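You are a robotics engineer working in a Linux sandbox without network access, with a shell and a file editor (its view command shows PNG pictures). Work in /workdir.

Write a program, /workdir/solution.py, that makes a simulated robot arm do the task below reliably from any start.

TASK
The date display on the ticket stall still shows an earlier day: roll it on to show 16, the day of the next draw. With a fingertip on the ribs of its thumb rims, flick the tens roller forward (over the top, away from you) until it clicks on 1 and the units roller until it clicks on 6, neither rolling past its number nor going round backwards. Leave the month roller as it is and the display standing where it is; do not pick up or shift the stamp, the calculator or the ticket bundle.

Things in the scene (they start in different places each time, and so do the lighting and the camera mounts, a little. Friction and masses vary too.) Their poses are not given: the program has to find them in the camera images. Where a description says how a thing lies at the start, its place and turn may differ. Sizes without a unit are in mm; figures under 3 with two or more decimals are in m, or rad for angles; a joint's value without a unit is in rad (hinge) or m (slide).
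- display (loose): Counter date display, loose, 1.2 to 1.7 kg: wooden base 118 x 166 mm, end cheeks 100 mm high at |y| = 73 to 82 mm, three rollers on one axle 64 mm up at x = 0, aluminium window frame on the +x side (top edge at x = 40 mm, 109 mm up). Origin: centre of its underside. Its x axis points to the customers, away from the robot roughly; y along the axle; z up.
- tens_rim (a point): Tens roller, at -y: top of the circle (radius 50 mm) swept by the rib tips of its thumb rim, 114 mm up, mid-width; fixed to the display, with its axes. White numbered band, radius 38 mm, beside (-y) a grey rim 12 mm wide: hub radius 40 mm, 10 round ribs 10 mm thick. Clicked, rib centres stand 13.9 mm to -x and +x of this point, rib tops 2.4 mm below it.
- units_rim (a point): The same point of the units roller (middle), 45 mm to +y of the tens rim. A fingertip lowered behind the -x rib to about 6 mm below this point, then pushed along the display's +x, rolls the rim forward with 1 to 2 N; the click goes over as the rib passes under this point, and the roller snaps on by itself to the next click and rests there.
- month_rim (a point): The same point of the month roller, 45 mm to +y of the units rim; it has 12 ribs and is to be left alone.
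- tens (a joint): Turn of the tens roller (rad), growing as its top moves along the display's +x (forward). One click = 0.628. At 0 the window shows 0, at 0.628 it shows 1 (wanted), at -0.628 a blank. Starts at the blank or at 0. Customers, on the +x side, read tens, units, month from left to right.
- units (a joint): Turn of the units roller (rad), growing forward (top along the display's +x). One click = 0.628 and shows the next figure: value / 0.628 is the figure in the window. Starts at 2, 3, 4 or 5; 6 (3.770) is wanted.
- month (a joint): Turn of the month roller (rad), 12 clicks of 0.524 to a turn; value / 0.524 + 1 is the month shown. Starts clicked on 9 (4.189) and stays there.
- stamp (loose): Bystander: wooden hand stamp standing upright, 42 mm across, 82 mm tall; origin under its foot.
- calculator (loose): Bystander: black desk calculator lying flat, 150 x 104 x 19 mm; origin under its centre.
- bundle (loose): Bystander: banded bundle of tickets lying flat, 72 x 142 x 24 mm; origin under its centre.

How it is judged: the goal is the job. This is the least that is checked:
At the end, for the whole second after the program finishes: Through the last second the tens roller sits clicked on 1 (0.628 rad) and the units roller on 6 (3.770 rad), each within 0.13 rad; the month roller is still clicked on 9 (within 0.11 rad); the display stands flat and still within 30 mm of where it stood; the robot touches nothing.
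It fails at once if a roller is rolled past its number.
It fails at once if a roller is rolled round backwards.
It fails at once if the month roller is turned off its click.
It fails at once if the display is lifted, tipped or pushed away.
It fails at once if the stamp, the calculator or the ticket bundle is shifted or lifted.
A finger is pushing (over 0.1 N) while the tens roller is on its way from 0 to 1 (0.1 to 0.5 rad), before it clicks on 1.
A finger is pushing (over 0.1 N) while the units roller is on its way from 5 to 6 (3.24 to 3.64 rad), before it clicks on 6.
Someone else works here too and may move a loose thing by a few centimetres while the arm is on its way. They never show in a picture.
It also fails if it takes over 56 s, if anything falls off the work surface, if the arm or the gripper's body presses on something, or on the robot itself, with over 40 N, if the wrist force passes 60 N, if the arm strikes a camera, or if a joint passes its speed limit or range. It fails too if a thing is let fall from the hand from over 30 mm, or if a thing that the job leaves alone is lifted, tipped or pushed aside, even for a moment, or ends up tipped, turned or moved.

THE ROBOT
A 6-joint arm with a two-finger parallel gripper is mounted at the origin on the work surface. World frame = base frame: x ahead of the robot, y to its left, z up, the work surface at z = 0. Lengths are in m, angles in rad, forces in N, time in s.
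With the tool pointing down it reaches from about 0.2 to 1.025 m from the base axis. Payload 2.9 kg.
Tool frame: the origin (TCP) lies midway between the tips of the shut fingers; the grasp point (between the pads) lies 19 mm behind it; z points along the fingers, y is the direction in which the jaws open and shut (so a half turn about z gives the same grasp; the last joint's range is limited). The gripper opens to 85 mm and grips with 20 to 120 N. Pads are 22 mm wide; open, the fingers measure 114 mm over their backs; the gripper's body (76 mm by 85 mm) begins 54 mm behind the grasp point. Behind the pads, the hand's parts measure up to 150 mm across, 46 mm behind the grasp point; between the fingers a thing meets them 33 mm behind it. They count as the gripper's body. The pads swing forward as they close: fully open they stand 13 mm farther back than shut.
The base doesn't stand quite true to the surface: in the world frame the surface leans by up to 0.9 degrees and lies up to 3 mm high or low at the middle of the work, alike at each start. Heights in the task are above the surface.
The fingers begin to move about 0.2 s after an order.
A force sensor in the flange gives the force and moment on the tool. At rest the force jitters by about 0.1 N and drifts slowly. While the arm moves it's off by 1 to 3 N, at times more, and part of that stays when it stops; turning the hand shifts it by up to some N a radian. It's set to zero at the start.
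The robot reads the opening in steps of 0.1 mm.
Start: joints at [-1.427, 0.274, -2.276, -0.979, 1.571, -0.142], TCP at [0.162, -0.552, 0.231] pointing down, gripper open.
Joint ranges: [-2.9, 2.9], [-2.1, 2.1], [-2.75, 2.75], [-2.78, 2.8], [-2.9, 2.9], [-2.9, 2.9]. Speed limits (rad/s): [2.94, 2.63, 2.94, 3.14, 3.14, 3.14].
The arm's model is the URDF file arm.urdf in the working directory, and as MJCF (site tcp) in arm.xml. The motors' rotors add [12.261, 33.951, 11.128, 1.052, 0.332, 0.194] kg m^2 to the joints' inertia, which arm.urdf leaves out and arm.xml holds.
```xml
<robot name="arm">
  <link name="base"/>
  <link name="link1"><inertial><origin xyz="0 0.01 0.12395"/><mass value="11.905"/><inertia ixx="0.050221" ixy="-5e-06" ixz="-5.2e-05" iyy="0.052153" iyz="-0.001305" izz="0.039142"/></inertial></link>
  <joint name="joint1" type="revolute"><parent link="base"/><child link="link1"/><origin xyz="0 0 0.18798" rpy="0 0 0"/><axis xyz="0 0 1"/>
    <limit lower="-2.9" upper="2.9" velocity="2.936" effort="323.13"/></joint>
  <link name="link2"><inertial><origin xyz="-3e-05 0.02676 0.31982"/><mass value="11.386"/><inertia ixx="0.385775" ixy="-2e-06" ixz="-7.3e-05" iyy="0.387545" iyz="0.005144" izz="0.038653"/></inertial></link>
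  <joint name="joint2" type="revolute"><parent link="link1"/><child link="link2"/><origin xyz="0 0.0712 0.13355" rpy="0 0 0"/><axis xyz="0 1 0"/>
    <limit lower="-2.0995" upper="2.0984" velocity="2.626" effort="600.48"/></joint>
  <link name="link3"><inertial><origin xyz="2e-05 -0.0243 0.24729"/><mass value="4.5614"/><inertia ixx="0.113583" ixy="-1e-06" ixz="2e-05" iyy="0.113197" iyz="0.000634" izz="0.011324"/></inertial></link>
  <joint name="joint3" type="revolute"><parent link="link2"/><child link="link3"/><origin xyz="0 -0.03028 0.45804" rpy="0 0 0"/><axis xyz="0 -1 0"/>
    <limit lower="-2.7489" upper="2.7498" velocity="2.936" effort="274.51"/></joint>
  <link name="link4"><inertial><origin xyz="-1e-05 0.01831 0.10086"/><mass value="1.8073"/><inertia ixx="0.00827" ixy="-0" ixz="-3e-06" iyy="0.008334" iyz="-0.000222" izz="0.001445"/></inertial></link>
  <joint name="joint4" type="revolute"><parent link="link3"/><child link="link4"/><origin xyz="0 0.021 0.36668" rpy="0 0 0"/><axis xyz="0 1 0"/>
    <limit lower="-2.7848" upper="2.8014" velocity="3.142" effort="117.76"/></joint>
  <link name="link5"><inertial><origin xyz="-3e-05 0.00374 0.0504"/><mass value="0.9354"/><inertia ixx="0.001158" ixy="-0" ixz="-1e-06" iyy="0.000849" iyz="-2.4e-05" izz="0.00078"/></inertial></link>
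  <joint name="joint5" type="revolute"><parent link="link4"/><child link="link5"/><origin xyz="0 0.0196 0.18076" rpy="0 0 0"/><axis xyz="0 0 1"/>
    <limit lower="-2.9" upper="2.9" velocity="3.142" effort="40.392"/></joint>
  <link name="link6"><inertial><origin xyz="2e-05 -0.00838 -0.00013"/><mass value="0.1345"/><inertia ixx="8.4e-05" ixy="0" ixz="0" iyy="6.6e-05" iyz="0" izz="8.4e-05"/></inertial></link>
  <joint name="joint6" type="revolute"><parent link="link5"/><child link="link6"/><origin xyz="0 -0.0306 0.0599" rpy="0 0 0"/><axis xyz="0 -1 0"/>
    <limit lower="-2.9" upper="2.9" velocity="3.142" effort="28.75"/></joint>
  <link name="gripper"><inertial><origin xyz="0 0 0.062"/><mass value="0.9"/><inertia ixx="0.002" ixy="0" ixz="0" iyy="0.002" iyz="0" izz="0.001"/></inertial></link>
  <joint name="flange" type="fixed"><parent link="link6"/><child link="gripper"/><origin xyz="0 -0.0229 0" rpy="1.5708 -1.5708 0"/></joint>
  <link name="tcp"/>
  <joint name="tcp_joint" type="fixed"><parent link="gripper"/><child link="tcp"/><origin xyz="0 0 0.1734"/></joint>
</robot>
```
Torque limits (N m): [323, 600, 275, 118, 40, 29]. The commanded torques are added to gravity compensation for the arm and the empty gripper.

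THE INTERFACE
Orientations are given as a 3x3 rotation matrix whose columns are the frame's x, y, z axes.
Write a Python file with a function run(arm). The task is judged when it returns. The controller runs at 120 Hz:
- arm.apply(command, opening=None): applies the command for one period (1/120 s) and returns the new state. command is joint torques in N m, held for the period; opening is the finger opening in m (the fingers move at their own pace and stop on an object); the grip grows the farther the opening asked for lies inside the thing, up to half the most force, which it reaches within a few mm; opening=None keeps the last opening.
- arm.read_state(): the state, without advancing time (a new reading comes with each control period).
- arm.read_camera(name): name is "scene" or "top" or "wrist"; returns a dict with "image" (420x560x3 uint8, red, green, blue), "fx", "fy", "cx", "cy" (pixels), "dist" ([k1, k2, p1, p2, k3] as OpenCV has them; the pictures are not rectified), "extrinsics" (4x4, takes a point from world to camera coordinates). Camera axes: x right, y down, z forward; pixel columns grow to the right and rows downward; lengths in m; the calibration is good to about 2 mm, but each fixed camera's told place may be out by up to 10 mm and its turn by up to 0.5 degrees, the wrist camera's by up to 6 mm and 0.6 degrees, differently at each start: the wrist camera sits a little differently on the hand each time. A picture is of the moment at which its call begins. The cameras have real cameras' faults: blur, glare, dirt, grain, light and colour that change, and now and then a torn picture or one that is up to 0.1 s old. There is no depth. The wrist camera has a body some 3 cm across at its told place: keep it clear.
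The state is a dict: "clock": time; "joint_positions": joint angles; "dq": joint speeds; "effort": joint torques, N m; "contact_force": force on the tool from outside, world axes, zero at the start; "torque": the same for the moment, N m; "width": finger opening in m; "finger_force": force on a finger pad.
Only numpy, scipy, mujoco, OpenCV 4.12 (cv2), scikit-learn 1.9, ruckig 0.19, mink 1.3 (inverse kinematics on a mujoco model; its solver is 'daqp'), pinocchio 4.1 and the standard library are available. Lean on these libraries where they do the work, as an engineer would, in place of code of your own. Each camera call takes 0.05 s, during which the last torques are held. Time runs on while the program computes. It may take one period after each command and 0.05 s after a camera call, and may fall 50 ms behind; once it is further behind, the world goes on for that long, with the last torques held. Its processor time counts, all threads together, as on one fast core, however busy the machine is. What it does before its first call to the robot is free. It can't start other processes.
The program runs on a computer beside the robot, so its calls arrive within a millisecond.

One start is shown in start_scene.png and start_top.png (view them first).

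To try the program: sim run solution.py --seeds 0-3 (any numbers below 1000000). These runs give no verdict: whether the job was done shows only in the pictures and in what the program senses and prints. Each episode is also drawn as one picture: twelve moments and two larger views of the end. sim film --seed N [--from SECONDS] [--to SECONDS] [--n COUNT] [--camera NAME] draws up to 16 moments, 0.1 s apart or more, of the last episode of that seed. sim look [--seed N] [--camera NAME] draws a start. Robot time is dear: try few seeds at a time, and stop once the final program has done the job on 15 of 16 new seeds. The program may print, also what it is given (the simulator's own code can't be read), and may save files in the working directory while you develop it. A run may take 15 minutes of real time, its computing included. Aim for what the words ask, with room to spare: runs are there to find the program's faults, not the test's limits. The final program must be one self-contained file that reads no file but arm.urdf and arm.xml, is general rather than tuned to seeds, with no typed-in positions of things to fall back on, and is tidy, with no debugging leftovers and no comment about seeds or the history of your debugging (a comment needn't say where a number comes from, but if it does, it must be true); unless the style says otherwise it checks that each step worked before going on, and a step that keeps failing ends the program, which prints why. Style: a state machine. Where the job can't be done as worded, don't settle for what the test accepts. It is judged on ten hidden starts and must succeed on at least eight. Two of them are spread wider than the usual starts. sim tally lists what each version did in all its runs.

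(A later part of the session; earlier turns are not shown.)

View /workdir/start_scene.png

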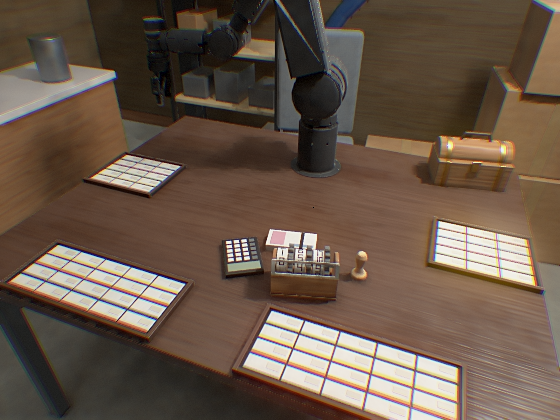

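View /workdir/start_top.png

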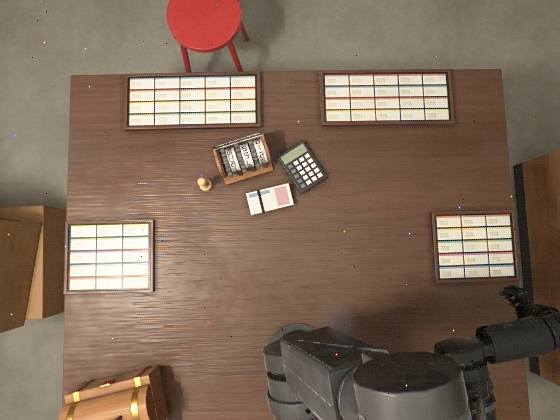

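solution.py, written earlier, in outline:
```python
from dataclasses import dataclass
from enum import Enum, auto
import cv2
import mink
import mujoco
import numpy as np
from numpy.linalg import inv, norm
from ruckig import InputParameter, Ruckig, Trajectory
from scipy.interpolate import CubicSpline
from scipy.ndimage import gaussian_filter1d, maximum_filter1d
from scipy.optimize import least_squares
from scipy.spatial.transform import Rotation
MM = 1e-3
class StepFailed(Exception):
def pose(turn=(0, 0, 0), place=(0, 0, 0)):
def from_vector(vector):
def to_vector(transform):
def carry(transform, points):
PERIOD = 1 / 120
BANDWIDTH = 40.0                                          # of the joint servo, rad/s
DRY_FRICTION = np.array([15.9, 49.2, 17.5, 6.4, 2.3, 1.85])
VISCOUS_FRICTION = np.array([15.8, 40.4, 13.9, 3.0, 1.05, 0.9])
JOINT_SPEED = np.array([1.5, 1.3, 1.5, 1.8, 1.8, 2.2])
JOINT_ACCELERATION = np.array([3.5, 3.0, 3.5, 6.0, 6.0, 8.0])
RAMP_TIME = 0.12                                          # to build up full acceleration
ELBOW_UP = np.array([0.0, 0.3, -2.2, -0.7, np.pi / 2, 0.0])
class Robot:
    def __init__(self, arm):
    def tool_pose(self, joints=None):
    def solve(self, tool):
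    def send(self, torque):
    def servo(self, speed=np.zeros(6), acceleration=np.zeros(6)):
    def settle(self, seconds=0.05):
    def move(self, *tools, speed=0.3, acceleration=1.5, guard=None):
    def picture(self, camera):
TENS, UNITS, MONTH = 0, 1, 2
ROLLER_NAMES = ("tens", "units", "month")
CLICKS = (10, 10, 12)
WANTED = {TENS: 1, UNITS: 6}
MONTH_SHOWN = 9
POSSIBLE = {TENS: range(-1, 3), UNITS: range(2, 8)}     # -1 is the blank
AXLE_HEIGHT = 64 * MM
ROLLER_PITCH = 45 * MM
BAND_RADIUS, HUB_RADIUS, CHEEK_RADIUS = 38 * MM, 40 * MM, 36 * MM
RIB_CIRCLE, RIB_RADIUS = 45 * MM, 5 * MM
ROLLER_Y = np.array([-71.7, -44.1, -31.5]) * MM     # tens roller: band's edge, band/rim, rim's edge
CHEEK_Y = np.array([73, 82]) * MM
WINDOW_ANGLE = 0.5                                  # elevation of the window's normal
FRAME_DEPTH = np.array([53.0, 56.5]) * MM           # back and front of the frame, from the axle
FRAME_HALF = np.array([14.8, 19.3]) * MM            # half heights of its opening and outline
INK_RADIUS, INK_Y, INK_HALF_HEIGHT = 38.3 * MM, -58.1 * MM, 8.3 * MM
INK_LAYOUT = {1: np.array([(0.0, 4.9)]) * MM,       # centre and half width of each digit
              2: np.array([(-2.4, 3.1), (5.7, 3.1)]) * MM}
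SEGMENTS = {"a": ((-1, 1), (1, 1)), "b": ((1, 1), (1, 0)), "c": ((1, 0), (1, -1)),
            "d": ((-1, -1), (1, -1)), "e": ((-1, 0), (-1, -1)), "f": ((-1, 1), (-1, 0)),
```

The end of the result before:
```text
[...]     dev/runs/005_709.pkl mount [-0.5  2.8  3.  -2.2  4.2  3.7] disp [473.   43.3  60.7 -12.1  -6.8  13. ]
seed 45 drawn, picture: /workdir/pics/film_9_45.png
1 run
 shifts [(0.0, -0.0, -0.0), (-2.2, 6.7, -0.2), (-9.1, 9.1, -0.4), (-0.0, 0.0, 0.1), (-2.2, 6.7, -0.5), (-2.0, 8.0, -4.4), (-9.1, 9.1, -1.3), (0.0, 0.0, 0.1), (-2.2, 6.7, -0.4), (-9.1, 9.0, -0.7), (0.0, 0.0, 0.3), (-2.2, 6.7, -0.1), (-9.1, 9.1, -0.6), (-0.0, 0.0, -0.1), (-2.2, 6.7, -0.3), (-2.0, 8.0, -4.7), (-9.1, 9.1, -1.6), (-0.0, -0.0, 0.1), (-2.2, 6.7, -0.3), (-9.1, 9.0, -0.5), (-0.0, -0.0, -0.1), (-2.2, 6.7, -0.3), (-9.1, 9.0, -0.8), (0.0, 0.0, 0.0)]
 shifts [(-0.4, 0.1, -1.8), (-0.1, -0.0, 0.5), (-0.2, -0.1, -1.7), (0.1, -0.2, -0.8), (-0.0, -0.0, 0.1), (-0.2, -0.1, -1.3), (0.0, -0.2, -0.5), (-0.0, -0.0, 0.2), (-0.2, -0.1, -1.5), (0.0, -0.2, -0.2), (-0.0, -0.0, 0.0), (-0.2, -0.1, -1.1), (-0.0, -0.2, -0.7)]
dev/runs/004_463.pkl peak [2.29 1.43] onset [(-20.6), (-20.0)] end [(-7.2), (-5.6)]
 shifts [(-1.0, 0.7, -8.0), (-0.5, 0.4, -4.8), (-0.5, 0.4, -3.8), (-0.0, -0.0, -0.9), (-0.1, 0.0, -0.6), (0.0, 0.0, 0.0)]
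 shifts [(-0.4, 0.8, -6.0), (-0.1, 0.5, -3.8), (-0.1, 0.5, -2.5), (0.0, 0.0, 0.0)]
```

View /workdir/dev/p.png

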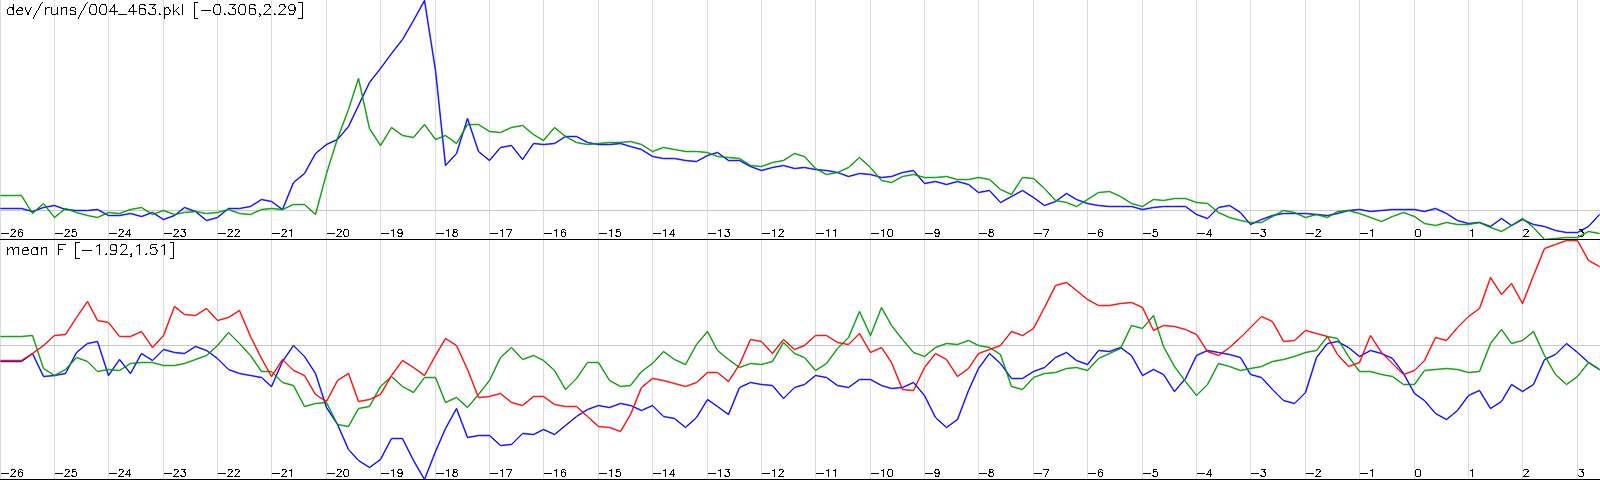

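```bash
cd /workdir; cat > dev/pics.py <<'E'
import sys,pickle; sys.path[:0]=['.','dev']
from solution import *
np.set_printoptions(precision=2,suppress=True,linewidth=200)
S=Solid(); ims=[]
for a in sys.argv[1:]:
    f,idx=a.split(':'); import glob; L=pickle.load(open(glob.glob(f'dev/runs/{f}*')[0],'rb')); W=[c for c in L['shots'] if c['wrist']]
    for i in (map(int,idx.split(',')) if idx else range(len(W))):
        c=W[i]; im=c['image'][:300,:,::-1].copy(); v=View(c,258); s=c.get('sight')
        if s:
            cv2.putText(im,f"{f} {c['t']:.1f} {s['score']:.2f}",(5,290),0,.6,(0,255,0),2); print(f,i,s['matches'][0][[-1,0,1,2]],s['matches'][1][2:8])
        ims.append(im)
while len(ims)%3: ims.append(ims[0]*0)
cv2.imwrite('dev/m.png',np.vstack([np.hstack(ims[i:i+3]) for i in range(0,len(ims),3)]))
E
python3 dev/pics.py 002:0,1,2,3,4,5 003:0,3,4,5,6,7 004:4,6,9 005:4,6,8
```

View /workdir/dev/m.png

```text
002 0 [ 0.71 -0.1   0.32  0.44] [0.73 0.48 0.5  0.45 0.5  0.57]
002 1 [ 0.69 -0.05  0.26  0.37] [0.74 0.49 0.43 0.45 0.51 0.55]
002 2 [0.86 0.03 0.22 0.26] [0.77 0.57 0.51 0.5  0.56 0.66]
002 3 [ 0.76 -0.04  0.28  0.32] [0.78 0.53 0.48 0.47 0.56 0.6 ]
003 0 [ 0.58 -0.1   0.28  0.3 ] [0.53 0.47 0.44 0.24 0.49 0.54]
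003 3 [ 0.67 -0.07  0.25  0.22] [0.49 0.51 0.47 0.28 0.49 0.61]
003 4 [ 0.79 -0.16  0.31  0.18] [0.43 0.46 0.31 0.37 0.29 0.38]
003 5 [ 0.83 -0.08  0.26  0.3 ] [0.53 0.43 0.32 0.39 0.41 0.43]
003 6 [ 0.59 -0.05  0.14  0.16] [0.55 0.46 0.41 0.34 0.46 0.52]
003 7 [ 0.67 -0.11  0.26  0.21] [0.45 0.47 0.46 0.23 0.45 0.59]
004 4 [-0.14  0.74 -0.1   0.28] [0.6  0.84 0.6  0.66 0.54 0.57]
004 6 [-0.1   0.77  0.24  0.2 ] [0.54 0.77 0.66 0.45 0.55 0.65]
004 9 [0.35 0.27 0.88 0.37] [0.64 0.46 0.55 0.85 0.42 0.7 ]
005 4 [-0.12  0.79 -0.06  0.26] [0.47 0.47 0.51 0.91 0.43 0.52]
005 6 [-0.11  0.74  0.32  0.16] [0.56 0.5  0.5  0.81 0.42 0.65]
005 8 [0.26 0.3  0.82 0.33] [0.6  0.54 0.58 0.36 0.77 0.58]
```

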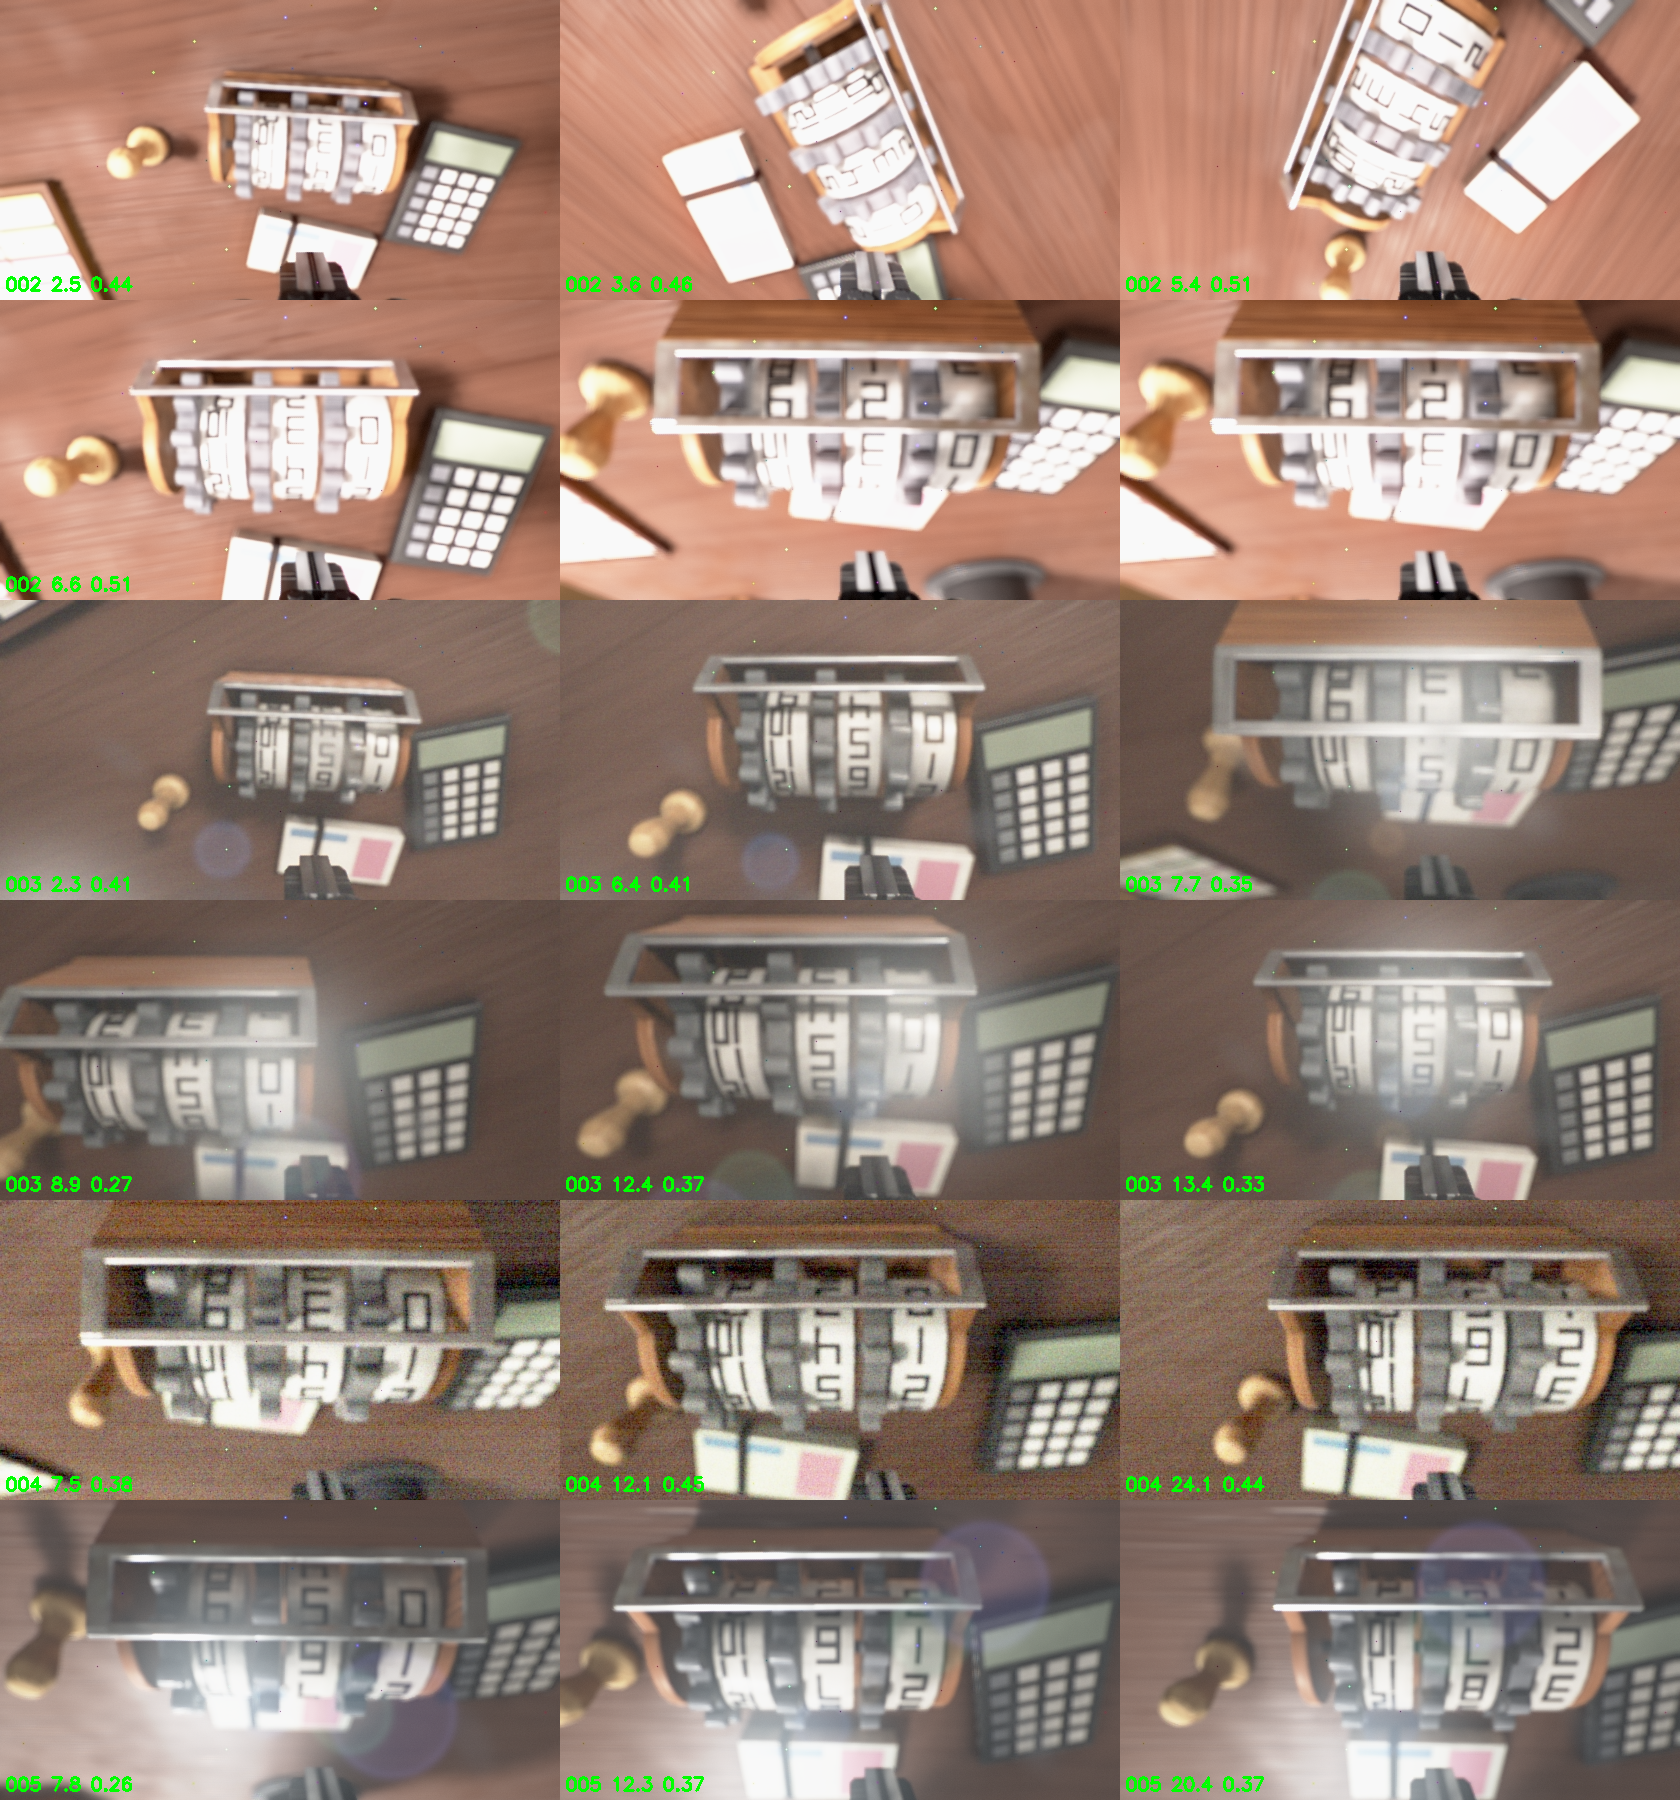

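```bash
cd /workdir; cat > dev/t5.py <<'E'
import sys,pickle,glob; sys.path[:0]=['.','dev']
import solution
from solution import *
np.set_printoptions(precision=2,suppress=True,linewidth=200)
S=Solid(); ims=[]
L=pickle.load(open(glob.glob('dev/runs/003*')[0],'rb')); W=[c for c in L['shots'] if c['wrist']]
for i in (0,1,2,3,4,6):
    c=W[i]; v=View(c,258)
    a,y=np.meshgrid(np.radians(np.arange(140,-10,-.3)),np.arange(-90,90,.2)*1e-3,indexing='ij')
    im=v.sample(v.project(c['sight']['to_camera'],around(a,INK_RADIUS,y)))[...,::-1]; im=cv2.normalize(im,None,0,255,cv2.NORM_MINMAX).astype(np.uint8)
    for aa in range(-10,140,10): r=int((140-aa)/.3);cv2.line(im,(0,r),(12,r),(0,255,0)); cv2.putText(im,str(aa),(14,r+4),0,.4,(0,255,0))
    ims.append(im)
cv2.imwrite('dev/m.png',np.vstack([np.hstack(ims[i*2:i*2+2]) for i in range(3)]))
L=pickle.load(open(glob.glob('dev/runs/002*')[0],'rb')); W=[c for c in L['shots'] if c['wrist']]
c=W[4]; v=View(c,258); g=c['guess']
for r in search(S,v,g,inv(g)[:3,3],.06,np.arange(-.35,.36,.05))[:6]: print(r[0],to_vector(r[1])*1e3)
solution.MIN_FIT_SCORE=0
s=sight(S,v,g,.06,.35); print(s.score,to_vector(inv(g)@s.to_camera)*1e3)
s=sight(S,v,g,.015,.1); print(s.score,to_vector(inv(g)@s.to_camera)*1e3)
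E
python3 dev/t5.py; sim film --seed 28 --from 0 --to 2.4 --n 6 --camera top
```

View /workdir/dev/m.png

```text
0.34866843 [  -7.04    3.59    0.      0.      0.   -150.  ]
0.34540117 [  -4.73    2.99    0.      0.      0.   -100.  ]
0.3365602 [  -9.3     4.44    0.      0.      0.   -200.  ]
0.31417412 [ -4.99   0.25   0.     0.     0.   -50.  ]
0.31308505 [ -12.11    3.09    0.      0.      0.   -250.  ]
0.3108933 [-25.   0.   0.   0.   0.  -0.]
0.16469257398688292 [  -6.64    2.86   -1.59   -1.09    0.77 -174.12]
0.2216250736923448 [ -2.88   0.08  -8.04 -18.22 -55.57 -52.46]
picture: /workdir/pics/part_0_28.png
```

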